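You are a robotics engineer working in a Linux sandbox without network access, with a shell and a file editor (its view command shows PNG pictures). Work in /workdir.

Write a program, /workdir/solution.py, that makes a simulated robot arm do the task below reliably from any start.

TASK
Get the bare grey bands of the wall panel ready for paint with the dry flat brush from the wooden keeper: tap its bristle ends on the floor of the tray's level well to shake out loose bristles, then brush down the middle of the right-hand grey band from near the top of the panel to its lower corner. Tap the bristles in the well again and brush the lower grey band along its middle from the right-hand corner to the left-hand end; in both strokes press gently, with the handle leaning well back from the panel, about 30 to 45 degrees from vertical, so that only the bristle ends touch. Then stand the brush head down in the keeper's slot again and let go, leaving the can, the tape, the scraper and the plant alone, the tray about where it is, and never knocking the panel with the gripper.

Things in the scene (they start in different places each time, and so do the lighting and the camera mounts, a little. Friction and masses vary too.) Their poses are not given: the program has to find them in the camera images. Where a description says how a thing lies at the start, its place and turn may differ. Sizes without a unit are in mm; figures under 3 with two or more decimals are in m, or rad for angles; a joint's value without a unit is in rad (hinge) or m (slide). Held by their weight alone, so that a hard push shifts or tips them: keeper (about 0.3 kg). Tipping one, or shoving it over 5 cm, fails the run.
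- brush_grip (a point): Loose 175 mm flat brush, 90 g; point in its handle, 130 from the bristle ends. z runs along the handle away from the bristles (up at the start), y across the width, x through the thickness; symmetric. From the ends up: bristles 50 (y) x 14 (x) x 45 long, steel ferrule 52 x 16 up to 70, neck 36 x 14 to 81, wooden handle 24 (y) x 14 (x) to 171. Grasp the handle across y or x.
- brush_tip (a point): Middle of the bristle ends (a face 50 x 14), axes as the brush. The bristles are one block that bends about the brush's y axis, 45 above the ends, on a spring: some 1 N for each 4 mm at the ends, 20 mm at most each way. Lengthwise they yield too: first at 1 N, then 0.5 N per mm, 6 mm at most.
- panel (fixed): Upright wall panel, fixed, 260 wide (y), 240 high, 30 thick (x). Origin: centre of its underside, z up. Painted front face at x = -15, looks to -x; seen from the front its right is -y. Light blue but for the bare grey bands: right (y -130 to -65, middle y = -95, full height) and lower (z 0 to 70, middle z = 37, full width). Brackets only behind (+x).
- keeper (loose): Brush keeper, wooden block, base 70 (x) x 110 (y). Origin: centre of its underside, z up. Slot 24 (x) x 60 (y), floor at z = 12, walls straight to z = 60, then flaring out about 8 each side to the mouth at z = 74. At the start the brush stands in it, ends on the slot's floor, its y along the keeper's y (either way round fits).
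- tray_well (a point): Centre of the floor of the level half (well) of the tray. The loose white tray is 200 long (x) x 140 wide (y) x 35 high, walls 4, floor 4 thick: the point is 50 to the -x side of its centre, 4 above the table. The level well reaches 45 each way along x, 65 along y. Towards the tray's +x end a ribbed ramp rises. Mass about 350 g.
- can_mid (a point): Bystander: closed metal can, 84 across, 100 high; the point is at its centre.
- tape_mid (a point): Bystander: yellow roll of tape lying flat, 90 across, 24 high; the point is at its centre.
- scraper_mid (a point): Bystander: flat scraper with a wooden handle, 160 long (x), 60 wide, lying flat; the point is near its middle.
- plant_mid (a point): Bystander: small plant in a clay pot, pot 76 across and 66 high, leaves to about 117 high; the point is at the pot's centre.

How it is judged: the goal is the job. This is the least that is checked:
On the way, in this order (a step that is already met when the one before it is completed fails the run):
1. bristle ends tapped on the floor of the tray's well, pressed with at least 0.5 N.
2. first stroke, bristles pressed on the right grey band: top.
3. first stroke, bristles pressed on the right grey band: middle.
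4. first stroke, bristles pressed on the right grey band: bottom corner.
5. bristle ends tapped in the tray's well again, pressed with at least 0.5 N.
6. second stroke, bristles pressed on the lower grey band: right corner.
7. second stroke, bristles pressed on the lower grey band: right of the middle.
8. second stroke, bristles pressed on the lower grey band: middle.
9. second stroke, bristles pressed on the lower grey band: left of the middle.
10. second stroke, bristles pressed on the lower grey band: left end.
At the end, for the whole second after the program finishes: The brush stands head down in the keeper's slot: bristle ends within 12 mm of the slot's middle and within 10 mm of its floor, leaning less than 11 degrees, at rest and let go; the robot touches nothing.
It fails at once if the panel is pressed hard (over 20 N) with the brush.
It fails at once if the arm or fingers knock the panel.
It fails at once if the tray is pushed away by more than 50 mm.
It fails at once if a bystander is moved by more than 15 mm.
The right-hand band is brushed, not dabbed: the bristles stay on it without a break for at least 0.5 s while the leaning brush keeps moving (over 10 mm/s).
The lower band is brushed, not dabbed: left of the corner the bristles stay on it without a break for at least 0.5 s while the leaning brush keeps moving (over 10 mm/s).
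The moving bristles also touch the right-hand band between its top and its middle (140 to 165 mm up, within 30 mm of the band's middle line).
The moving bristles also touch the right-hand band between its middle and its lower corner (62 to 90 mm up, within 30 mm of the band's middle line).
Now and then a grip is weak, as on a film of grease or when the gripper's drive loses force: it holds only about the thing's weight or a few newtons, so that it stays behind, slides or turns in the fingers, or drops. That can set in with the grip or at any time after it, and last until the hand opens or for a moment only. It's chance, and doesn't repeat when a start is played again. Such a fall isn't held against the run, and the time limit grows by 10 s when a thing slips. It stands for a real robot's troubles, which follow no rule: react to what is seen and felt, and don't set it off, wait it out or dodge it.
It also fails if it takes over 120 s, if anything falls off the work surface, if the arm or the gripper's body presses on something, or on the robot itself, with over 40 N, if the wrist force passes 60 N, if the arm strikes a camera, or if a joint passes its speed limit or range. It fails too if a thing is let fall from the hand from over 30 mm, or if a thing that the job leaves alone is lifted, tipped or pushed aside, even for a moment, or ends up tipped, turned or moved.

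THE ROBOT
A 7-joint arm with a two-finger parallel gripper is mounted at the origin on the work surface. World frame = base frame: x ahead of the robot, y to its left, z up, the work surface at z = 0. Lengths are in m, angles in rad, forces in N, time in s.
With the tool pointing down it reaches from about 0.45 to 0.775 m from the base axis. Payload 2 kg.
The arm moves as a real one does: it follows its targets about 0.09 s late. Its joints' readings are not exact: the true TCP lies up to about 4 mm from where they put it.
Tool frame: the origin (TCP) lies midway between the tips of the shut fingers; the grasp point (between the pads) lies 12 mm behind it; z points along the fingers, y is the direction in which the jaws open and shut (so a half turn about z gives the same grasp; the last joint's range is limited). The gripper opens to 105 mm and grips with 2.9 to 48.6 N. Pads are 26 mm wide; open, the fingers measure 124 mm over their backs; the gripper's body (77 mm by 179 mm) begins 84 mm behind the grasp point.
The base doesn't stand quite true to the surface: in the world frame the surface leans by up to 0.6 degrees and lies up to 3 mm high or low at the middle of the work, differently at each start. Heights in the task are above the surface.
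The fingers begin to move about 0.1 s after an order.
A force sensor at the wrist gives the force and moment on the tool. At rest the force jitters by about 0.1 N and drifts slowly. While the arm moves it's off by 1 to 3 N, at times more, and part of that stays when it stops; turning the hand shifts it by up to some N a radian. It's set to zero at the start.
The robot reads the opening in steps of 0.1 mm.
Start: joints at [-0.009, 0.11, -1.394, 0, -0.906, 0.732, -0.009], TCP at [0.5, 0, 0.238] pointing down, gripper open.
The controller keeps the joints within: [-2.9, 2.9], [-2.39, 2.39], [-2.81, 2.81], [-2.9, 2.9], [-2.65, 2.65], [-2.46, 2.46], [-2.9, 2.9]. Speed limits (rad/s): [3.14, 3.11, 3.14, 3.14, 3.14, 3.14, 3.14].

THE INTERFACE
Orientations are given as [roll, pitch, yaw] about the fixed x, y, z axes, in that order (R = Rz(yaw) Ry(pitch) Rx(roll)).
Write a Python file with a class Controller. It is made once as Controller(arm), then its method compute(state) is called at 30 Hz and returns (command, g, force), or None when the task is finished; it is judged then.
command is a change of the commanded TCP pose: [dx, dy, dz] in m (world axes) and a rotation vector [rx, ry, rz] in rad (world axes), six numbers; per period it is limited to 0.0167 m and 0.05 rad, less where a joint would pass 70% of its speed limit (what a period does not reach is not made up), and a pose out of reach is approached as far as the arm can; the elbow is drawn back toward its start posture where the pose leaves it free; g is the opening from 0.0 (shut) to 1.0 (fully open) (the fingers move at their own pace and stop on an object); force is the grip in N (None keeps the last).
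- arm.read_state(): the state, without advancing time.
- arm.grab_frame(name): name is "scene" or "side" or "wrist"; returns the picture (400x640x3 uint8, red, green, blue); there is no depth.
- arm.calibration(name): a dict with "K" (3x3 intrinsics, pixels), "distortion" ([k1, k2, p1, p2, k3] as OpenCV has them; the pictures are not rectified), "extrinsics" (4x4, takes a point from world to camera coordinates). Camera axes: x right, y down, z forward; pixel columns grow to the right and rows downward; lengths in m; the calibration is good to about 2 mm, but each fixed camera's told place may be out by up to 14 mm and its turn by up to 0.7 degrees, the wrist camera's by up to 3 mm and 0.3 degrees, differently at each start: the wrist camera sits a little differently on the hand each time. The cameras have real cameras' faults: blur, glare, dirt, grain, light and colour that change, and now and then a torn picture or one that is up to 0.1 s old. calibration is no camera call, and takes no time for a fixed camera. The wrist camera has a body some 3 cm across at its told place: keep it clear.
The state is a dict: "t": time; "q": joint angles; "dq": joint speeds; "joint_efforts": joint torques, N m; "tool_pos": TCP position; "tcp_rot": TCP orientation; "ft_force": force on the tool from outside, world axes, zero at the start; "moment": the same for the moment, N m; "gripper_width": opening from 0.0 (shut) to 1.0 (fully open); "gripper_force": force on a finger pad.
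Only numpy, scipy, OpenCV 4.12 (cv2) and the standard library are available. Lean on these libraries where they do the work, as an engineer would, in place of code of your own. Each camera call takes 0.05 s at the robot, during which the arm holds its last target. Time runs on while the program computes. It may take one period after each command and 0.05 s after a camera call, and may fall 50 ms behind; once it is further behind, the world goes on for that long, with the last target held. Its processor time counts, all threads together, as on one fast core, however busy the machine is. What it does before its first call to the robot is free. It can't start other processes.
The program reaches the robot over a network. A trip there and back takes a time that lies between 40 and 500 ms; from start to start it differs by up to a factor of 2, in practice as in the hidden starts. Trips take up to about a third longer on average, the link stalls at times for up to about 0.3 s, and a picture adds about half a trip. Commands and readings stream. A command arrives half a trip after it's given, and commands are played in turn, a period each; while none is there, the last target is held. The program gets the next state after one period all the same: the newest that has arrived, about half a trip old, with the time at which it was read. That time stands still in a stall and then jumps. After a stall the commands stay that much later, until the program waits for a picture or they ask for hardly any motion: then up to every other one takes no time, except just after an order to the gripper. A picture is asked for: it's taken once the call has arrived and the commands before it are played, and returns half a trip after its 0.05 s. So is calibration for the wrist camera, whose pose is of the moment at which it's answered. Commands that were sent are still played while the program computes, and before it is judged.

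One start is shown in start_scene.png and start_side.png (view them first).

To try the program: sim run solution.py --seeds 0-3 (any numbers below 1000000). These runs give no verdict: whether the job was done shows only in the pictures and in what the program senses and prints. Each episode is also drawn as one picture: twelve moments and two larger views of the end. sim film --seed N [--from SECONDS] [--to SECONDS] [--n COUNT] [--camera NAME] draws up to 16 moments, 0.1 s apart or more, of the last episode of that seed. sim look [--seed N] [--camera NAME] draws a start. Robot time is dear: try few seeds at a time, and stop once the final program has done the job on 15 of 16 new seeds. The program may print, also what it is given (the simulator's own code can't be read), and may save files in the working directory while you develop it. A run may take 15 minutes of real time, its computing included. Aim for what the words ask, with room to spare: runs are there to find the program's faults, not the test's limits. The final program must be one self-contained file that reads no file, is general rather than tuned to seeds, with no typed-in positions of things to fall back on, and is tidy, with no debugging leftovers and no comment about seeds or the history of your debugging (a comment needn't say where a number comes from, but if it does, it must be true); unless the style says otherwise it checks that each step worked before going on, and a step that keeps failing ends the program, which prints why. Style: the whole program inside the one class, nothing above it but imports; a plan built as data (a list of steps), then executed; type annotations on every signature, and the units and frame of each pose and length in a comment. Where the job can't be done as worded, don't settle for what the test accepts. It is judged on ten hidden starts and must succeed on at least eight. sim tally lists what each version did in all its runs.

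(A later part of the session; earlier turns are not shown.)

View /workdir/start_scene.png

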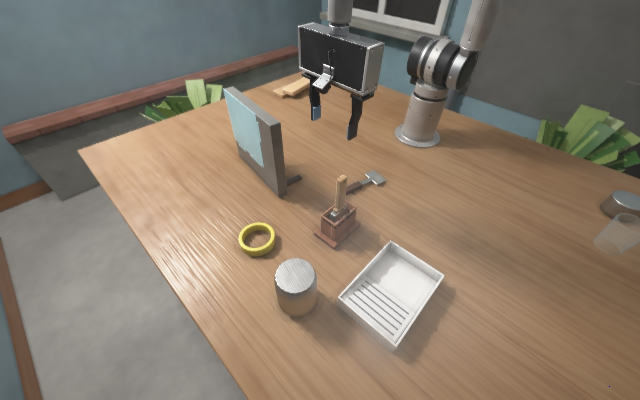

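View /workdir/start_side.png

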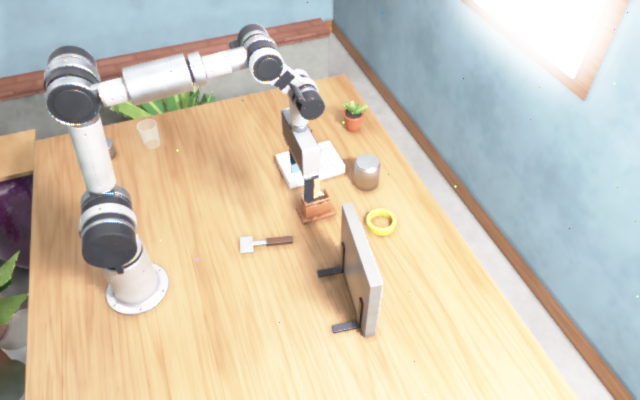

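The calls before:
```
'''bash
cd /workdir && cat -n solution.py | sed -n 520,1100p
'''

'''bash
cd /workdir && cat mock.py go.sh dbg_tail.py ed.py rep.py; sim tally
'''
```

```text
   520	    def path(self, tools: Sequence[np.ndarray], speed: float, ramp: float = 0.4) -> np.ndarray:
   521	        """TCP poses (world), one a period, through the given ones at speed (m/s), corners rounded."""
   522	        places = np.array([self.place(tool @ self.DOWN) for tool in tools])
   523	        places = np.vstack([np.linspace(*leg, 13) for leg in zip(places, places[1:])])
   524	        legs = np.diff(places, axis=0)
   525	        arm = self.posture(self.pose(places) @ self.DOWN)
   526	        joints = np.unwrap([1.3 * arm["azimuth"], 1.2 * arm["bend"], arm["twist"]])
   527	        times = np.max([np.linalg.norm(legs[:, :3], axis=1) / speed,
   528	                        np.linalg.norm(legs[:, 3:], axis=1) / min(5 * speed, 1.3),
   529	                        np.abs(np.diff(joints)).max(axis=0) / self.JOINT_SPEED], axis=0)
   530	        times = np.r_[0, np.cumsum(times + 1e-6)]
   531	        window = np.hanning(round(ramp * self.RATE) + 2)[1:-1]
   532	        ticks = np.arange(2 - len(window), np.ceil(times[-1] * self.RATE) + len(window)) / self.RATE
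   533	        smooth = [np.convolve(np.interp(ticks, times, column), window / window.sum(), "valid")
   534	                  for column in places.T]
   535	        return self.pose(np.transpose(smooth)) @ self.DOWN
   536	
   537	    def move(self, tools: Sequence[np.ndarray], speed: float = 0.34, settle: bool = True,
   538	             guarded: bool = True) -> Motion:
   539	        """Moves through TCP poses (world); with settle, makes sure that the last one is reached."""
   540	        for _ in range(3):
   541	            for tool in self.path([self.target, *tools], speed):
   542	                yield from self.command(tool, guarded)
   543	            if not settle or (yield from self.settle(guarded)):
   544	                return
   545	            tools, speed = tools[-1:], 0.1
   546	        raise self.Fault("the arm does not reach its target")
   547	
   548	    def settle(self, guarded: bool = True) -> Motion:
   549	        """Waits for the arm to rest; returns whether on its target, else takes its pose as target."""
   550	        begun = self.state["t"]
   551	        while True:
   552	            yield from self.command(self.target, guarded)
   553	            error = np.linalg.inv(self.tcp()) @ self.target
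   554	            on_target = (np.linalg.norm(error[:3, 3]) < 0.0022  # m
   555	                         and Rotation.from_matrix(error[:3, :3]).magnitude() < 0.012)  # rad
   556	            still, waited = np.abs(self.state["dq"]).max() < 0.025, self.state["t"] - begun
   557	            if (still and (on_target or waited > 1.2)) or waited > 3.0:
   558	                self.target = self.target if on_target else self.tcp()
   559	                return on_target
   560	
   561	    def travel(self, goal: np.ndarray, rise: float = 0.0) -> Motion:
   562	        """Goes to a TCP pose (world): straight up, by at least rise (m), then clear of the panel."""
   563	        start = self.lifted(self.raised(self.target, rise))
   564	        beside = [self.shifted(tool, self.along_panel(tool, -0.22))  # m, panel frame: past its end
   565	                  for tool in (start, goal)]
   566	        hub = self.shifted(start, self.along_panel(start, -0.30))  # m, panel frame: room to turn
   567	        hub[:2, 3] *= min(1, 0.6 / np.linalg.norm(hub[:2, 3]))     # m, world: well within reach
   568	        best = (-np.inf, [goal])
   569	        for lift, vias in itertools.product((0, 0.04, 0.09, 0.14),  # m, world
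   570	                                            ([], beside[:1], beside[1:], beside, [beside[0], hub])):
   571	            way = [self.raised(tool, lift) for tool in (start, *vias, goal)] + [goal]
   572	            room = self.room(self.path([start, *way], 0.25)[::3])
   573	            best = max(best, (room - 0.01 * lift, way), key=lambda option: option[0])
   574	            if room > min(0.02, self.room(np.array([start, goal])) - 0.002):
   575	                break
   576	        if best[0] < min(0.004, self.room(start) - 0.002):
   577	            raise self.Fault("there is no clear way")
   578	        yield from self.move([start, *best[1]], speed=0.25 if self.status == "awry" else 0.34)
   579	
   580	    def await_fingers(self) -> Motion:
   581	        """Waits until the fingers have reached their opening or have stopped on something."""
   582	        begun = changed = self.state["t"]
   583	        width = self.width()
   584	        while self.state["t"] - begun < 2.5 and abs(self.width() - self.opening) > 0.003:
   585	            yield np.zeros(6)
   586	            if abs(self.width() - width) > 0.0004:
   587	                changed, width = self.state["t"], self.width()
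   588	            if changed > begun and self.state["t"] - changed > 0.25:
   589	                return
   590	
   591	    def pressure(self, direction: np.ndarray, unloaded: np.ndarray, by_moment: bool) -> float:
   592	        """The force (N) with which the bristle ends press along a direction (world).
   593	
   594	        While the arm moves, the moment that this force makes is far steadier than the force reading.
   595	        """
   596	        change = self.wrench(3) - unloaded
   597	        ends = self.apply(self.in_hand, np.array([[0, 0, -self.TIP]]))[0]
   598	        lever = self.target[:3, :3] @ (ends + (0, 0, self.SENSOR_BACK))
   599	        per_newton = -np.r_[direction, np.cross(lever, direction)]
   600	        weight = np.repeat([1.0, 500.0 * by_moment], 3)
   601	        return float(change @ (weight * per_newton) / (per_newton @ (weight * per_newton)))
   602	
   603	    def touch(self, direction: np.ndarray, span: float, force: float, unloaded: np.ndarray,
   604	              speed: float = 0.015, by_moment: bool = True) -> Motion:
   605	        """Creeps up to span (m) along a direction (world) until the bristle ends press with force.
   606	
   607	        Returns how far (m) the arm had come, or None if nothing was met. The target never runs far
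   608	        ahead of the last reading, so a stalled link cannot drive the brush in.
   609	        """
   610	        start, sent, deadline = self.target, 0.0, self.state["t"] + 2 * span / speed + 2
   611	        while self.state["t"] < deadline:
   612	            come = float((self.state["tool_pos"] - start[:3, 3]) @ direction)
   613	            if self.pressure(direction, unloaded, by_moment) > force:
   614	                return come
   615	            if come > span - 0.002:
   616	                break
   617	            sent = max(sent, min(sent + speed / self.RATE, come + 0.33 * speed, span))
   618	            yield from self.command(self.shifted(start, sent * direction))
   619	        return None
   620	
   621	    def drag(self, first: np.ndarray, last: np.ndarray, depth: float, unloaded: np.ndarray) -> Motion:
   622	        """Goes from one TCP pose to the other (world), adjusting depth (m) to keep up the pressure."""
   623	        inward = self.poses["panel"][:3, 0]
   624	        tools = self.path([first, last], 0.065, ramp=0.6)
   625	        read, begun_at = self.state["t"], depth
   626	        for tool in [*tools, *[last] * 8]:
   627	            force = self.pressure(inward, unloaded, True)
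   628	            if not 0.5 < force < 7.0 or abs(depth - begun_at) > 0.009:
   629	                raise self.Fault(f"the bristles do not bear evenly on the panel ({force:.1f} N)")
   630	            elapsed, read = min(self.state["t"] - read, 0.07), self.state["t"]
   631	            depth += (self.PRESS - force) / self.BRISTLES * elapsed / 0.9
   632	            yield from self.command(self.shifted(tool, depth * inward))
   633	
   634	    # ------------------------------------------------------------------ sensing
   635	
   636	    def tcp(self) -> np.ndarray:
   637	        """The TCP's pose as read (world)."""
   638	        pose = self.pose(self.state["tool_pos"])
   639	        pose[:3, :3] = Rotation.from_euler("xyz", self.state["tcp_rot"]).as_matrix()
   640	        return pose
   641	
   642	    def width(self) -> float:
   643	        """The opening as read (m)."""
   644	        return self.state["gripper_width"] * self.JAWS
   645	
   646	    def wrench(self, count: int = 5) -> np.ndarray:
   647	        """The mean of the latest readings of force (N) and moment (N m), world axes."""
   648	        return np.mean(list(self.wrenches)[-count:], axis=0)
   649	
   650	    def check_grip(self) -> None:
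   651	        """Brings the brush's pose in the hand up to date; faults if the grip will not do."""
   652	        self.slips += self.measure_grip() > 0.010  # m
   653	        flaw = self.grip_flaw()
   654	        if flaw:
   655	            self.status = "awry"
   656	            raise self.Fault(flaw)
   657	
   658	    def grip_flaw(self) -> str:
   659	        """Why the strokes cannot be made with the present grip; empty if they can."""
   660	        pads = np.linalg.inv(self.in_hand) @ self.pose((0, 0, -self.PAD_BACK))  # brush frame
   661	        slide, tilt = pads[2, 3], -self.place(pads @ self.DOWN)[5]              # m, rad
   662	        if self.state["gripper_force"] < 0.7 * self.GRIP_FORCE:
   663	            return "the grip has gone weak"
   664	        if self.slips > 1:
   665	            return "the brush keeps moving in the fingers"
   666	        corners = [self.stroke_pose(*point) for point in (*self.RIGHT_BAND, *self.LOWER_BAND)]
   667	        cramped = self.slips and self.margin(corners) < 0.012  # m
   668	        if cramped or abs(slide) > 0.012 or not 0.5 < tilt < 0.87:
   669	            return "the brush has moved too far in the fingers"
   670	        return ""
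   671	
   672	    def measure_grip(self) -> float:
   673	        """Finds the brush between the pads; returns how far (m) its ends have moved."""
   674	        views = [self.novel(self.look(camera)) for camera in ("scene", "side")]
   675	        self.state = self.arm.read_state()
   676	        tool = self.tcp()
   677	        expected = tool @ self.in_hand
   678	        _, unmoved = self.refine(views, "brush", expected, (0.003, 0.003, 0.004, 0, 0, 0.02), 1, 8)
   679	        scores = sum(self.support(view, self.shapes["brush"]["sparse"], tool @ self.slides, 2)
   680	                     for view in views)
   681	        pose, score = max((self.refine(views, "brush", tool @ self.slides[i],
   682	                                       (0.003, 0.003, 0.006, 0, 0, 0.06), 1, 10)
   683	                           for i in np.argsort(scores)[:-5:-1]), key=lambda fit: fit[1])
   684	        ends = np.array([[0, 0, -self.TIP]])
   685	        shift = np.linalg.norm(self.apply(pose, ends) - self.apply(expected, ends))
   686	        if shift < 0.005 or score < unmoved + 0.03:  # m: within what the cameras can tell
   687	            return 0.0
   688	        self.in_hand = np.linalg.inv(tool) @ pose
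   689	        self.in_hand[1, 3] = 0.0  # m, tool frame: the jaws keep it centred
   690	        return float(shift)
   691	
   692	    def sees_brush_stowed(self, views: list[View], least_score: float) -> bool:
   693	        """Whether the brush stands in the keeper; if so, the poses of both are brought up to date."""
   694	        keeper, _ = self.refine(views, "full keeper", self.poses["keeper"],
   695	                                (0.012, 0.012, 0, 0.2, 0, 0), 1)
   696	        keeper, _ = self.refine(views, "keeper", keeper, (0.005, 0.005, 0, 0.1, 0, 0), 0, 12)
   697	        floor = keeper @ self.pose((0, 0, self.SLOT_FLOOR))
   698	        ends, score = self.refine(views, "stowed brush", floor, (0.005, 0.005, 0.004, 0.06, 0.08, 0.16), 1)
   699	        if score < least_score:
   700	            return False
   701	        self.poses.update(keeper=keeper, brush=ends @ self.pose((0, 0, self.TIP)))
   702	        return True
   703	
   704	    def look_down_at(self, point: np.ndarray) -> Motion:
   705	        """Returns a wrist view from as nearly above a point (m, world) as the arm reaches."""
   706	        spot = point[:2] - (0.085, 0)  # m, world: the camera is ahead of the TCP
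   707	        spot *= np.clip(np.linalg.norm(spot), 0.45, 0.72) / np.linalg.norm(spot)
   708	        yield from self.travel(self.pose((*spot, 0.29)) @ self.DOWN)  # m, world: above the panel
   709	        return self.look("wrist")
   710	
   711	    def search_fallen(self, views: list[View], near: np.ndarray) -> tuple[np.ndarray, float]:
   712	        """The best pose (world) and score of a brush lying, standing or leaning near a point (world)."""
   713	        half = 0.085  # m, brush frame: from the bristle ends to its middle
   714	        best = (np.eye(4), -np.inf)
   715	        for lean in np.radians([90, 0, 72, 22, 48, 104]):  # from upright; the likeliest first
   716	            height = 0.010 * np.sin(lean) + half * abs(np.cos(lean))  # m, world: of its middle
   717	            rest = self.pose((0, 0, height, 0, 0, lean)) @ self.pose((0, 0, self.TIP - half))
   718	            fit = self.search(views, "brush", 0.009, 10, rest, near[:2],
   719	                              (0.025, 0.012, 0.012, 0.3, 0.12, 0.25))
   720	            best = max(best, fit, key=lambda found: found[1])
   721	            if best[1] > 0.3:
   722	                break
   723	        return best
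   724	
   725	    def find_bystanders(self) -> None:
   726	        """Finds the things to keep away from while a fallen brush is picked up."""
   727	        for name, height, low, high in (("plant", 0.095, (33, 70, 25), (75, 255, 255)),  # m, HSV
   728	                                        ("tape", 0.020, (22, 110, 50), (36, 255, 255))):
   729	            votes = np.zeros((130, 220), np.float32)
   730	            spots = np.mgrid[0.3:0.95:130j, -0.55:0.55:220j, height:height:1j].reshape(3, -1).T
   731	            for view in self.first_views.values():
   732	                hue = cv2.inRange(cv2.cvtColor(view["picture"], cv2.COLOR_RGB2HSV), low, high)
   733	                pixels = np.float32(self.project(view, spots)).reshape(*votes.shape, 2)
   734	                votes += cv2.remap(hue, pixels, None, cv2.INTER_NEAREST)
   735	            votes = cv2.GaussianBlur(votes ** 2, (0, 0), 8)
   736	            self.poses[name] = self.pose((*spots[votes.argmax(), :2], 0))
   737	        views = [self.without(view, ("panel", "tray", "keeper", "plant"))
   738	                 for view in self.first_views.values()]
   739	        self.poses["tape"] = self.refine(views, "tape", self.poses["tape"],
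   740	                                         (0.03, 0.03, 0, 0, 0, 0), 1)[0]
   741	        views = [self.without(view, ("tape",)) for view in views]
   742	        self.poses["can"] = self.search(views, "can", 0.008, 180)[0]
   743	        views = [self.without(view, ("can",)) for view in views]
   744	        self.poses["scraper"] = self.search(views, "scraper", 0.010, 12)[0]
   745	
< truncated lines 227-265 >
   785	        picture = cv2.undistort(self.arm.grab_frame(camera), lens["K"], lens["distortion"])
   786	        extrinsics = lens["extrinsics"]
   787	        blind = np.ones(picture.shape[:2], np.uint8)
   788	        blind[2:-2, 2:-2] = 0
   789	        if camera == "wrist":
   790	            self.state = self.arm.read_state()
   791	            extrinsics = extrinsics @ np.linalg.inv(self.tcp())
   792	            cv2.fillPoly(blind, [self.HAND_OUTLINE], 1)
   793	        logs = np.log(cv2.GaussianBlur(picture.astype(np.float32), (0, 0), 0.8) + 25)
   794	        tones = cv2.transform(logs, np.float32([[0.33, 0.34, 0.33], [1.2, -1.2, 0], [0.5, 0.5, -1]]))
   795	        gx, gy = (cv2.Sobel(tones, -1, dx, 1 - dx, scale=1 / 8) for dx in (1, 0))
   796	        xx, yy, xy = (cv2.GaussianBlur(cv2.transform(a * b, np.ones((1, 3), np.float32)), (0, 0), 0.7)
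   797	                      for a, b in ((gx, gx), (gy, gy), (gx, gy)))
   798	        power = xx + yy
   799	        grain = max(0.015, 1.5 * float(np.sqrt(np.median(power[::4, ::4]))))
   800	        maps = np.empty((3, self.BINS, *blind.shape), np.uint8)
   801	        for i in range(self.BINS):
   802	            sin, cos = float(np.sin(i * np.pi / self.BINS)), float(np.cos(i * np.pi / self.BINS))
   803	            across = xx * sin ** 2 + yy * cos ** 2 - xy * (2 * sin * cos)
   804	            edge = np.maximum(np.sqrt(np.abs(across)) - 1.3 * np.sqrt(np.abs(power - across)), 0)
   805	            edge = cv2.convertScaleAbs(edge / (edge + grain), alpha=127)
   806	            for blur in range(3):
   807	                wide = cv2.dilate(edge, np.ones((2 * blur + 1,) * 2, np.uint8))
   808	                wide = cv2.GaussianBlur(wide, (0, 0), 0.6 * blur) if blur else wide
   809	                maps[blur, i] = cv2.addWeighted(wide, 1, cv2.blur(wide, (31, 31)), -0.7, 128)
   810	                np.copyto(maps[blur, i], 128, where=blind > 0)
   811	        return {"camera": camera, "picture": picture, "K": lens["K"], "extrinsics": extrinsics,
   812	                "maps": maps}
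   813	
   814	    def novel(self, view: View) -> View:
   815	        """A fixed camera's view without the edges that were there at the survey."""
   816	        old = np.maximum(self.first_views[view["camera"]]["maps"], 128) - 128
   817	        return {**view, "maps": np.maximum(view["maps"] - np.minimum(old, view["maps"]),
   818	                                           np.minimum(view["maps"], 128))}
   819	
   820	    def without(self, view: View, names: Sequence[str]) -> View:
   821	        """A view without the edges in and around the outlines of things already found."""
   822	        covered = np.zeros(view["picture"].shape[:2], np.uint8)
   823	        for name in names:
   824	            corners = np.array([corner for box in self.shapes[name]["boxes"]
   825	                                for corner in itertools.product(*box.T)])
   826	            pixels = self.project(view, self.apply(self.poses[name], corners))
   827	            cv2.fillConvexPoly(covered, cv2.convexHull(np.int32(pixels)), 1)
   828	        return {**view, "maps": np.where(cv2.dilate(covered, np.ones((9, 9))), 128, view["maps"])}
   829	
   830	    def project(self, view: View, points: np.ndarray) -> np.ndarray:
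   831	        """The pixels of points (m, world)."""
   832	        rays = self.apply(view["extrinsics"], points) @ view["K"].T
   833	        return rays[:, :2] / np.maximum(rays[:, 2:], 0.01)
   834	
   835	    def support(self, view: View, edges: np.ndarray, poses: np.ndarray, blur: int) -> np.ndarray:
   836	        """For each pose (world) of a thing, the mean strength of the picture's edges under its own."""
   837	        camera = (view["K"] @ view["extrinsics"][:3] @ poses).astype(np.float32)
   838	        turn = camera[:, :, :3].reshape(-1, 3)
   839	        point = (turn @ edges[:, :3].T.astype(np.float32)).reshape(len(poses), 3, -1) + camera[:, :, 3:]
   840	        along = (turn @ edges[:, 3:].T.astype(np.float32)).reshape(len(poses), 3, -1)
   841	        depth = np.maximum(point[:, 2], 1e-3)
   842	        u, v = point[:, 0] / depth, point[:, 1] / depth
   843	        angle = np.arctan2(along[:, 1] - v * along[:, 2], along[:, 0] - u * along[:, 2])
   844	        layer = np.rint(angle * np.float32(self.BINS / np.pi)).astype(np.int16) % self.BINS
   845	        _, rows, columns = view["maps"][blur].shape
   846	        values = cv2.remap(view["maps"][blur].reshape(-1, columns), np.clip(u, 0, columns - 1),
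   847	                           np.clip(v, 0, rows - 1) + layer * rows, cv2.INTER_LINEAR)
   848	        return (values.mean(axis=1) - 128) / 127
   849	
   850	    def visible(self, view: View, name: str, pose: np.ndarray) -> np.ndarray:
   851	        """The edge samples (the thing's frame) that a thing at a pose (world) does not hide itself."""
   852	        shape = self.shapes[name]
   853	        eye = np.linalg.inv(view["extrinsics"] @ pose)[:3, 3]
   854	        return shape["edges"][~self.hidden(shape["edges"][:, :3], eye, shape["boxes"])]
   855	
   856	    def refine(self, views: list[View], name: str, pose: np.ndarray, span: Sequence[float],
   857	               blur: int, rounds: int = 22) -> tuple[np.ndarray, float]:
   858	        """The best pose (world) and its score, within span (a place, the thing's frame) of a pose."""
   859	        seen = [self.visible(view, name, pose) for view in views]
   860	
   861	        def cost(offsets: np.ndarray) -> np.ndarray:
   862	            poses = pose @ self.pose(offsets.T)
   863	            return -np.mean([self.support(view, edges, poses, blur)
   864	                             for view, edges in zip(views, seen)], axis=0)
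   865	        fit = differential_evolution(cost, [(-limit, limit) for limit in span], x0=np.zeros(6),
   866	                                     vectorized=True, updating="deferred", polish=False,
   867	                                     popsize=12, maxiter=rounds, tol=1e-4, rng=0)
   868	        return pose @ self.pose(fit.x), -float(fit.fun)
   869	
   870	    def search(self, views: list[View], name: str, step: float, turn: float,
   871	               rest: np.ndarray = np.eye(4), near: Optional[np.ndarray] = None,
   872	               span: Sequence[float] = (0.012, 0.012, 0.006, 0.15, 0, 0)) -> tuple[np.ndarray, float]:
   873	        """The best pose (world) and score of a thing anywhere on the table, or near a spot (m, world).
   874	
   875	        step (m) and turn (degrees) space the trials; rest is its pose (world) lying at the origin.
   876	        """
   877	        spots = np.mgrid[0.3:0.93:step, -0.55:0.55:step].reshape(2, -1).T  # m, world: the table
   878	        radius = np.linalg.norm(spots, axis=1)
   879	        if near is not None:
   880	            spots = spots[np.linalg.norm(spots - near, axis=1) < 0.23]
   881	        elif name in ("panel", "tray", "full keeper"):  # what is worked on must be within reach
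   882	            spots = spots[(radius > 0.40) & (radius < 0.78) & (spots[:, 0] > 0.33)]
   883	        headings = np.radians(np.arange(0, 360 if name in ("brush", "scraper") else 180, turn))
   884	        scores = np.empty((len(headings), len(spots)))
   885	        for i, heading in enumerate(headings):
   886	            for j in range(0, len(spots), 1000):
   887	                poses = np.tile(self.pose((0, 0, 0, heading)) @ rest, (len(spots[j:j + 1000]), 1, 1))
   888	                poses[:, :2, 3] += spots[j:j + 1000]
   889	                scores[i, j:j + 1000] = sum(self.support(view, self.shapes[name]["sparse"], poses, 2)
   890	                                            for view in views)
   891	        fits = []
   892	        for _ in range(4):
   893	            i, j = np.unravel_index(scores.argmax(), scores.shape)
   894	            scores[:, np.linalg.norm(spots - spots[j], axis=1) < 0.02] = -np.inf
   895	            fits.append(self.refine(views, name, self.pose((*spots[j], 0, headings[i])) @ rest,
   896	                                    span, 1, 12))
   897	        return max(fits, key=lambda fit: fit[1])
   898	
   899	    # ------------------------------------------------------------------ geometry
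   900	
   901	    def build_shapes(self) -> dict[str, Shape]:
   902	        """Boxes are written (centre x, size x, size y, bottom, top[, centre y]): mm, own frame."""
   903	        brush = [(0, 14, 50, -130, -85), (0, 16, 52, -85, -60), (0, 14, 36, -60, -49),
   904	                 (0, 14, 24, -49, 42)]
   905	        keeper = [(0, 70, 110, 0, 12), (0, 47, 83, 12, 74)]
   906	
   907	        def lift(boxes: list[tuple], height: float) -> list[tuple]:
   908	            return [(*box[:3], box[3] + height, box[4] + height) for box in boxes]
   909	        shapes = {
   910	            "panel": self.shape([(0, 30, 260, 0, 240)], (0.004, 0.02, 0.02), (0.01, 0.07, 0.07)),
   911	            "tray": self.shape([(0, 200, 140, 0, 35)], 0.02, 0.05),
   912	            "ribs": self.shape([(x, 0, 100, 15, 15) for x in range(15, 90, 6)], 0.02, 0.05),
   913	            "keeper": self.shape(keeper, 0.012, 0.03),
   914	            "full keeper": self.shape(keeper + lift(brush[1:], 142), 0.012, 0.04),
   915	            "brush": self.shape(brush, 0.008, 0.03),
   916	            "stowed brush": self.shape(lift(brush[2:], 130), 0.006, 0.03),
   917	            "tray walls": self.shape([(-98, 4, 140, 0, 35), (98, 4, 140, 0, 35), (0, 200, 4, 0, 35, -68),
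   918	                                      (0, 200, 4, 0, 35, 68), (0, 200, 140, 0, 4),
   919	                                      (65, 70, 140, 0, 12), (80, 40, 140, 0, 22)], 0.05, 0.05),
   920	            "scraper": self.shape([(-62, 36, 60, 0, 3), (-25, 38, 14, 0, 5), (37, 86, 22, 0, 14)],
   921	                                  0.012, 0.03),
   922	            "can": self.cylinder(84, 100),
   923	            "tape": self.cylinder(90, 24),
   924	            "plant": self.cylinder(120, 120),
   925	            "fingers": self.shape([(0, 26, 58, -25, 0), (0, 28, 80, -60, -25)], 0.008, 0.008),
   926	            "hand": self.shape([(0, 40, 124, -96, -60), (-68, 64, 56, -195, -96),
   927	                                *[(0, 77, 179, z - 25, z) for z in range(-96, -200, -25)],
   928	                                (0, 77, 60, -200, -96), (0, 90, 90, -280, -220),
   929	                                (0, 110, 130, -380, -280)], 0.025, 0.025),
   930	        }
   931	        shapes["hand"]["edges"] = np.vstack([shapes["hand"]["edges"], shapes["fingers"]["edges"]])
   932	        shapes["ribs"]["edges"] = shapes["ribs"]["edges"][shapes["ribs"]["edges"][:, 4] > 0]
   933	        for name in ("tray", "full keeper", "scraper"):  # searched by the edges that show from above
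   934	            sparse, boxes = shapes[name]["sparse"], shapes[name]["boxes"]
   935	            shown = ~self.hidden(sparse[:, :3], np.array([0, 0, 9.0]), boxes) & (sparse[:, 2] > 0.001)
   936	            shapes[name]["sparse"] = sparse[shown]
   937	        return shapes
   938	
   939	    def shape(self, rows: Iterable[tuple], fine: Any, coarse: Any) -> Shape:
   940	        """Boxes (corners in m) and samples along their edges at two spacings (m, or m by axis)."""
   941	        padded = [(*row, 0)[:6] for row in rows]
   942	        boxes = np.array([[(x - dx / 2, y - dy / 2, bottom), (x + dx / 2, y + dy / 2, top)]
   943	                          for x, dx, dy, bottom, top, y in padded]) / 1000
   944	        return {"boxes": boxes, "edges": self.sample(boxes, fine), "sparse": self.sample(boxes, coarse)}
   945	
   946	    def cylinder(self, across: float, height: float) -> Shape:
   947	        """An upright cylinder (mm): the box around it and samples along its rim."""
   948	        rim = np.array([(across / 2000 * np.cos(a), across / 2000 * np.sin(a), height / 1000,
   949	                         -np.sin(a), np.cos(a), 0) for a in np.arange(24) * np.pi / 12])
   950	        return {**self.shape([(0, across, across, 0, height)], 1.0, 1.0), "edges": rim, "sparse": rim}
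   951	
   952	    @staticmethod
   953	    def sample(boxes: np.ndarray, spacing: Any) -> np.ndarray:
   954	        """Rows of point (m) and direction along the edges of boxes, in the boxes' frame."""
   955	        rows = []
   956	        for (low, high), axis in itertools.product(boxes, range(3)):
   957	            count = max(1, round((high[axis] - low[axis]) / np.resize(spacing, 3)[axis]))
   958	            ticks = list(zip(low, high))
   959	            ticks[axis] = low[axis] + (np.arange(count) + 0.5) / count * (high[axis] - low[axis])
   960	            rows += [(*point, *np.eye(3)[axis]) for point in itertools.product(*ticks)]
   961	        return np.array(rows)
   962	
   963	    @staticmethod
   964	    def hidden(points: np.ndarray, eye: np.ndarray, boxes: np.ndarray) -> np.ndarray:
   965	        """Which points have a box between them and the eye (all in m, in one frame)."""
   966	        rays = eye - points
   967	        rays[np.abs(rays) < 1e-9] = 1e-9
   968	        cuts = (np.stack([boxes[:, 0] + 4e-4, boxes[:, 1] - 4e-4])[:, :, None] - points) / rays
   969	        enter, leave = cuts.min(axis=0).max(axis=-1), cuts.max(axis=0).min(axis=-1)
   970	        return ((enter < leave) & (leave > 0) & (enter < 1)).any(axis=0)
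   971	
   972	    @staticmethod
   973	    def pose(places: Any) -> np.ndarray:
   974	        """The pose of a place, or the poses of several; angles left out are zero."""
   975	        places = np.asarray(places, float)
   976	        angles = np.zeros((*places.shape[:-1], 3))
   977	        angles[..., :places.shape[-1] - 3] = places[..., 3:]
   978	        poses = np.zeros((*places.shape[:-1], 4, 4))
   979	        poses[..., :3, :3] = Rotation.from_euler("ZXY", angles).as_matrix()
   980	        poses[..., :3, 3], poses[..., 3, 3] = places[..., :3], 1.0
   981	        return poses
   982	
   983	    @staticmethod
   984	    def place(pose: np.ndarray) -> np.ndarray:
   985	        """The place (m, rad) of a pose, in the same frame."""
   986	        return np.r_[pose[:3, 3], Rotation.from_matrix(pose[:3, :3]).as_euler("ZXY")]
   987	
   988	    @staticmethod
   989	    def apply(pose: np.ndarray, points: np.ndarray) -> np.ndarray:
   990	        """Points (m; the first three columns) taken from a pose's frame to the frame it is given in."""
   991	        return points[:, :3] @ pose[:3, :3].T + pose[:3, 3]
   992	
   993	    @staticmethod
   994	    def shifted(pose: np.ndarray, offset: np.ndarray) -> np.ndarray:
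   995	        """A pose (world) moved by an offset (m, world)."""
   996	        moved = pose.copy()
   997	        moved[:3, 3] += offset
   998	        return moved
   999	
  1000	    def raised(self, pose: np.ndarray, height: float) -> np.ndarray:
  1001	        """A pose (world) moved up by a height (m)."""
  1002	        return self.shifted(pose, np.array([0, 0, height]))
```

```text
# kinematics-only test of the planning on measured layouts with random falls
import pickle,glob,os,sys,time,numpy as np,collections
from scipy.spatial.transform import Rotation as Ro
from solution import Controller as C
np.set_printoptions(precision=3,suppress=True,linewidth=200)
if not os.path.exists('d/lay.pkl'):
    from off import surveyed
    L=[]
    for f in sorted(glob.glob('d/p2_*')):
        c=surveyed(pickle.load(open(f,'rb'))[1]); c.find_bystanders(); L.append(c.poses)
    pickle.dump(L,open('d/lay.pkl','wb'))
L=pickle.load(open('d/lay.pkl','rb'))
class M(C):
    def setst(s):
        s.state=dict(t=s.state.get('t',0)+1/30,tool_pos=s.target[:3,3],tcp_rot=Ro.from_matrix(s.target[:3,:3]).as_euler('xyz'),dq=np.zeros(7),gripper_force=45,gripper_width=max(s.opening,.024)/.105)
    def wrench(s,n=0): return np.zeros(6)
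    def measure_grip(s): return 0.
    def look(s,n): return None
    def sees_brush_stowed(s,*a): return True
    def pressure(s,*a): return 2.2
    def go(s,g):
        for _ in g: s.setst(); s.minreach=min(s.minreach,s.reach(s.target)); s.gap=min(s.gap,s.distance(s.body(s.target,False),'panel'))
    def touch(s,d,span,*a,**k):
        s.target=s.shifted(s.target,d*(span if 'by_moment' in k else span/2)); yield 0; return None if 'by_moment' in k else span/2
c=M(None); rng=np.random.default_rng(0); res=collections.Counter()
def reset(P,tool):
    c.poses=dict(P); c.target=tool; c.state={}; c.opening=.105; c.setst(); c.minreach=9; c.gap=9; c.face_range=(-.014,.014); c.grasp_heading=0
if sys.argv[1]=='n':
  for i in range(60):
    while True:
        pol=lambda r0,r1,a0,a1:(lambda r,a:(r*np.cos(a),r*np.sin(a),0))(rng.uniform(r0,r1),np.radians(rng.uniform(a0,a1)))
        P=dict(panel=c.pose((*pol(.56,.68,-42,-14),np.pi+rng.uniform(-.27,.2))),keeper=c.pose((*pol(.46,.68,-5,37),np.pi/2+rng.uniform(-.55,.55))),tray=c.pose((*pol(.48,.71,3,39),rng.uniform(-.35,.35))))
        c.poses=P
        if c.distance(P['keeper'][None,:3,3],'panel')>.095 and c.distance(P['tray'][None,:3,3],'panel')>.12 and c.distance(P['keeper'][None,:3,3],'tray')>.06: break
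    P['brush']=c.stowed_pose(); reset(P,c.pose((.51,.2,.32))@c.DOWN); c.status='stowed'
    try:
        for st in c.build_plan()[1:]: c.go(st['action'](*st['args']))
        res['ok']+=1
        if c.minreach<-.008 or c.gap<.02: print('gap',round(c.gap,3),'reach',round(c.minreach,3),{k:c.place(P[k])[[0,1,3]] for k in P})
    except C.Fault as e: res[st['name']+str(e)]+=1; print(st['name'],e,{k:c.place(P[k])[[0,1,3]] for k in P})
else:
  for P in L:
    for i in range(12):
        kind=['panel','table','stand'][i%3]; c.poses=P
        while True:
            if kind=='panel': B=P['panel']@c.pose((-rng.uniform(.02,.12),rng.uniform(-.12,.1),.012,np.pi+rng.normal()*.25,0,np.pi/2))@c.pose((0,0,.13))
            else: B=c.pose((rng.uniform(.42,.72),rng.uniform(-.1,.35),.01,rng.uniform(-3.14,3.14),0,np.pi/2*(kind=='table')))@c.pose((0,0,.045 if kind=='table' else .12))
            pts=c.apply(B,c.shapes['brush']['sparse'])
            if min(c.distance(pts,n) for n in('panel','tray','keeper','can','tape','plant','scraper'))>.002: break
        reset(P,c.pose((.6,-.1,.29))@c.DOWN); c.poses['brush']=B; c.status='fallen'
        try:
            c.go(c.look_down_at(B[:3,3]))
            while c.status!='held': stg=c.status; c.go(c.remedies[c.status]())
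            stg='tap'; c.go(c.tap()); res[kind,'ok']+=1
        except C.Fault as e: res[kind,stg,str(e)]+=1; hp=c.apply(B,np.array([[0,0,z] for z in(-.03,0,.03)])); print({n:round(c.distance(hp,n)*1e3) for n in('panel','tray','keeper','can','tape','plant','scraper') if c.distance(hp,n)<.07},kind,stg,e,B[:3,3],B[:3,2],'r',np.hypot(*B[:2,3]).round(3),c.place(c.target@c.DOWN))
print(*res.items(),sep='\n')
#!/bin/bash
# go.sh seeds scenario...
cd /workdir; rm -rf d/sc; mkdir -p d/sc d/old; mv d/r_*.pkl d/old/ 2>/dev/null; seeds=$1; shift; i=0
for x in "$@"; do touch d/sc/${i}_$x.todo; i=$((i+1)); done
cat solution.py dbg_tail.py > dbg.py; sim run dbg.py --seeds $seeds

import pickle,time
Base=Controller
class Tap:
    def __init__(s,arm): s.arm=arm; s.pics=[]; s.cal={}
    def calibration(s,n): s.cal[n]=s.arm.calibration(n); return s.cal[n]
    def read_state(s): return s.arm.read_state()
    def grab_frame(s,n):
        im=s.arm.grab_frame(n); s.pics.append(dict(n=n,im=im,st=s.arm.read_state(),cam=dict(s.c.cameras[n]),status=s.c.status,in_hand=s.c.in_hand.copy(),poses=dict(s.c.poses))); return im
class Controller(Base):
    def __init__(s,arm):
        s.tapd=Tap(arm); s.tapd.c=s; s.log=[]; s.rl=[]; s.fs=[]; s.phase=''; s.n={}
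        np.set_printoptions(precision=3,suppress=True,linewidth=200)
        Base.__init__(s,s.tapd)
    def p(s,*a): print('      %.1f'%s.state['t'],*a)
    def enter(s,n): s.n[n]=s.n.get(n,0)+1; s.phase=n+str(s.n[n]); s.t0=s.state['t']
    def refine(s,v,n,*a):
        r=Base.refine(s,v,n,*a); s.rl.append((len(s.tapd.pics),n,r[0],r[1],a[2])); return r
    def survey(s):
        yield from Base.survey(s); s.p({k:s.place(v)[:4] for k,v in s.poses.items() if k!='brush'},[round(r[3],2) for r in s.rl if r[4]==0])
    def travel(s,*a,**k):
        s.enter('travel'); yield from Base.travel(s,*a,**k); s.phase=''
    def touch(s,*a,**k):
        s.enter('touch'); r=yield from Base.touch(s,*a,**k); s.p('touch',r and round(r*1e3,1)); s.phase=''; return r
    def pressure(s,*a):
        r=Base.pressure(s,*a); s.fs.append(r); return r
    def drag(s,first,last,*a):
        s.fs=[]; s.enter('drag'); yield from Base.drag(s,first,last,*a); s.phase=''
        s.p('drag F',np.percentile(s.fs,[0,50,100]),'depth',round(a[0]*1e3,1),round((s.target-last)[:3,3]@s.poses['panel'][:3,0]*1e3,1),'lean',[round(np.degrees(np.arccos((t@s.in_hand)[2,2])),1).item() for t in (first,last)],'reach',round(s.reach(np.array([first,last])),3))
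    def settle(s,*a):
        r=yield from Base.settle(s,*a)
        if not r: s.p('off target',(s.tcp()-s.target)[:3,3]*1e3,s.state['q'])
        return r
    def measure_grip(s):
        i=len(s.rl); old=s.tcp()@s.in_hand; r=Base.measure_grip(s); b=max(s.rl[i:],key=lambda x:x[3])
        d=s.place(np.linalg.inv(old)@b[2]); s.p('grip moved' if r else 'grip same',[round(x[3],2) for x in s.rl[i:]],np.round(d[:3]*1e3,1),round(np.degrees(d[5]),1)); return r
    def sees_brush_stowed(s,v,m):
        k=s.poses['keeper']; r=Base.sees_brush_stowed(s,v,m); d=s.place(np.linalg.inv(k)@s.rl[-1][2]); s.p('stowed',r,[round(x[3],2) for x in s.rl[-3:]],np.round(d[:3]*1e3,1),np.round(np.degrees(d[3:]),1)); return r
    def find_brush(s):
        i=len(s.rl); s.p('find')
        try: yield from Base.find_brush(s)
        finally: s.p('found',s.status,s.poses['brush'][:3,3],'axis',s.poses['brush'][:3,2],'x',s.poses['brush'][:3,0],[round(x[3],2) for x in s.rl[i:] if x[1]=='brush'])
    def choose_grasp(s):
        r=Base.choose_grasp(s); s.p('grasp',r[2],s.place(r[0]@s.DOWN),s.place(np.linalg.inv(r[1])@s.DOWN)); return r
    def await_fingers(s):
        yield from Base.await_fingers(s); s.enter('fingers')
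    def compute(s,st):
        try: r=Base.compute(s,st)
        except Exception:
            import traceback; print(traceback.format_exc()); r=None
        s.log.append(dict(st,phase=s.phase,status=s.status,target=s.target))
        if r is None:
            n='/workdir/d/r_%d.pkl'%(time.time()*1000); pickle.dump(dict(log=s.log,pics=s.tapd.pics,cal=s.tapd.cal,rl=s.rl,poses=s.poses,cams=s.cameras),open(n,'wb'))
            q=np.array([l['q'] for l in s.log]); print(n,'qmax',np.abs(q).max(0).round(2),'hand-panel mm',round(1e3*min(s.distance(s.body(l['target'],False),'panel') for l in s.log[100::4])),'weak',sum(l['status']=='held' and l['gripper_force']<30 for l in s.log))
            return r
        return INJECT(s,r)
import os,glob
def claim():
    for f in sorted(glob.glob('/workdir/d/sc/*.todo')):
        try: os.rename(f,f+'.done'); return os.path.basename(f)[:-5].split('_')[1:]
        except OSError: pass
def INJECT(s,r):
    if not hasattr(s,'sc'): s.sc=claim(); s.inj=None; s.sc and print('SCENARIO',s.sc)
    if not s.sc: return r
    ph,delay,kind=s.sc
    if s.inj is None and s.phase==ph and s.state['t']-s.t0>float(delay): s.inj=0; s.p('INJECT',kind)
    if s.inj is None: return r
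    s.inj+=1
    if s.opening>0 or (kind=='drop' and s.inj>12) or (kind=='blip' and s.inj>2): s.sc=None; return r
    if kind=='weak': return r[0],r[1],2.9
    return r[0],(.4 if kind=='drop' else .236),r[2]

s=open('/workdir/solution.py').read()
def rep(a,b):
    global s
    assert s.count(a)==1,(s.count(a),a)
    s=s.replace(a,b)
def between(a,b,new):
    global s
    i=s.index(a); j=s.index(b,i); s=s[:i]+new+s[j:]
def save(): open('/workdir/solution.py','w').write(s)
import pickle,glob,sys,numpy as np,cv2
from solution import Controller
from off import draw
np.set_printoptions(precision=3,suppress=True,linewidth=200)
class A:
    def grab_frame(s,n): return s.p['im']
    def read_state(s): return s.p['st']
def load(f):
    D=pickle.load(open(f,'rb')); c=Controller(A()); c.cameras=dict(D['cams']); c.poses=dict(D['poses'])
    def view(i):
        p=D['pics'][i]; c.arm.p=p; c.state=p['st']; c.status=p['status']; c.in_hand=p['in_hand']; return c.look(p['n'])
    c.first_views={k:view(i) for i,k in enumerate(('right','left','scene','side'))}
    return D,c,view
def crop(c,v,name,Ts,r=45,sc=4,ctr=(0,0,-.04)):
    p=v['K']@c.apply(v['extrinsics']@Ts[0],np.array([ctr]))[0]; u,w=(p[:2]/p[2]).astype(int)
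    im=cv2.resize(v['picture'],None,fx=sc,fy=sc,interpolation=cv2.INTER_CUBIC)
    for T,col in zip(Ts,((0,255,0),(255,0,0))): draw(c,v,name,T,im,col,sc)
    return cv2.getRectSubPix(im,(2*r*sc,2*r*sc),(float(np.clip(u,0,639)*sc),float(np.clip(w,0,399)*sc)))
def grips(fs):
    tiles=[]
    for f in fs:
        D,c,view=load(f)
        for i,p in enumerate(D['pics']):
            if p['n']=='scene' and p['status'] in("held","slipped","awry"):
                V=[view(i+k) for k in range(2)]; b=max([r for r in D["rl"] if r[0]==i+2],key=lambda r:r[3])
                tiles.append(np.hstack([crop(c,v,'brush',[c.tcp()@c.in_hand,b[2]],53,3) for v in V]))
    while len(tiles)%3: tiles.append(tiles[0]*0)
    cv2.imwrite('m.png',np.vstack([np.hstack(tiles[i:i+3]) for i in range(0,len(tiles),3)])[...,::-1])
if __name__=='__main__': grips(sys.argv[1:])
version 1, probe.py: 2 runs, on seeds 0-1; peak wrist force 0 N, highest fall 0 mm, largest shift of a thing to be left alone 0 mm
version 2, probe.py: 2 runs, on seeds 0-1; peak wrist force 2 N, highest fall 0 mm, largest shift of a thing to be left alone 0 mm
version 3, probe.py: 10 runs, on seeds 2-11; peak wrist force 2 N, highest fall 0 mm, largest shift of a thing to be left alone 0 mm
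version 4, exp.py: 1 runs, on seeds 10; peak wrist force 3 N, highest fall 0 mm, largest shift of a thing to be left alone 0 mm
version 5, dbg.py: 4 runs, on seeds 0-3; peak wrist force 4 N, highest fall 0 mm, largest shift of a thing to be left alone 0 mm
version 6, dbg.py: 4 runs, on seeds 3-6; peak wrist force 7 N, highest fall 118 mm, largest shift of a thing to be left alone 0 mm
version 7, dbg.py: 4 runs, on seeds 3-6; peak wrist force 7 N, highest fall 140 mm, largest shift of a thing to be left alone 0 mm
version 8, dbg.py: 8 runs, on seeds 20-27; peak wrist force 3 N, highest fall 0 mm, largest shift of a thing to be left alone 0 mm
version 9, dbg.py: 8 runs, on seeds 30-37; peak wrist force 3 N, highest fall 0 mm, largest shift of a thing to be left alone 0 mm
version 10, dbg.py: 6 runs, on seeds 40-45; peak wrist force 16 N, highest fall 44 mm, largest shift of a thing to be left alone 0 mm
version 11, dbg.py: 3 runs, on seeds 44,46-47; peak wrist force 24 N, highest fall 129 mm, largest shift of a thing to be left alone 15 mm
The program as it stands hasn't run.
```

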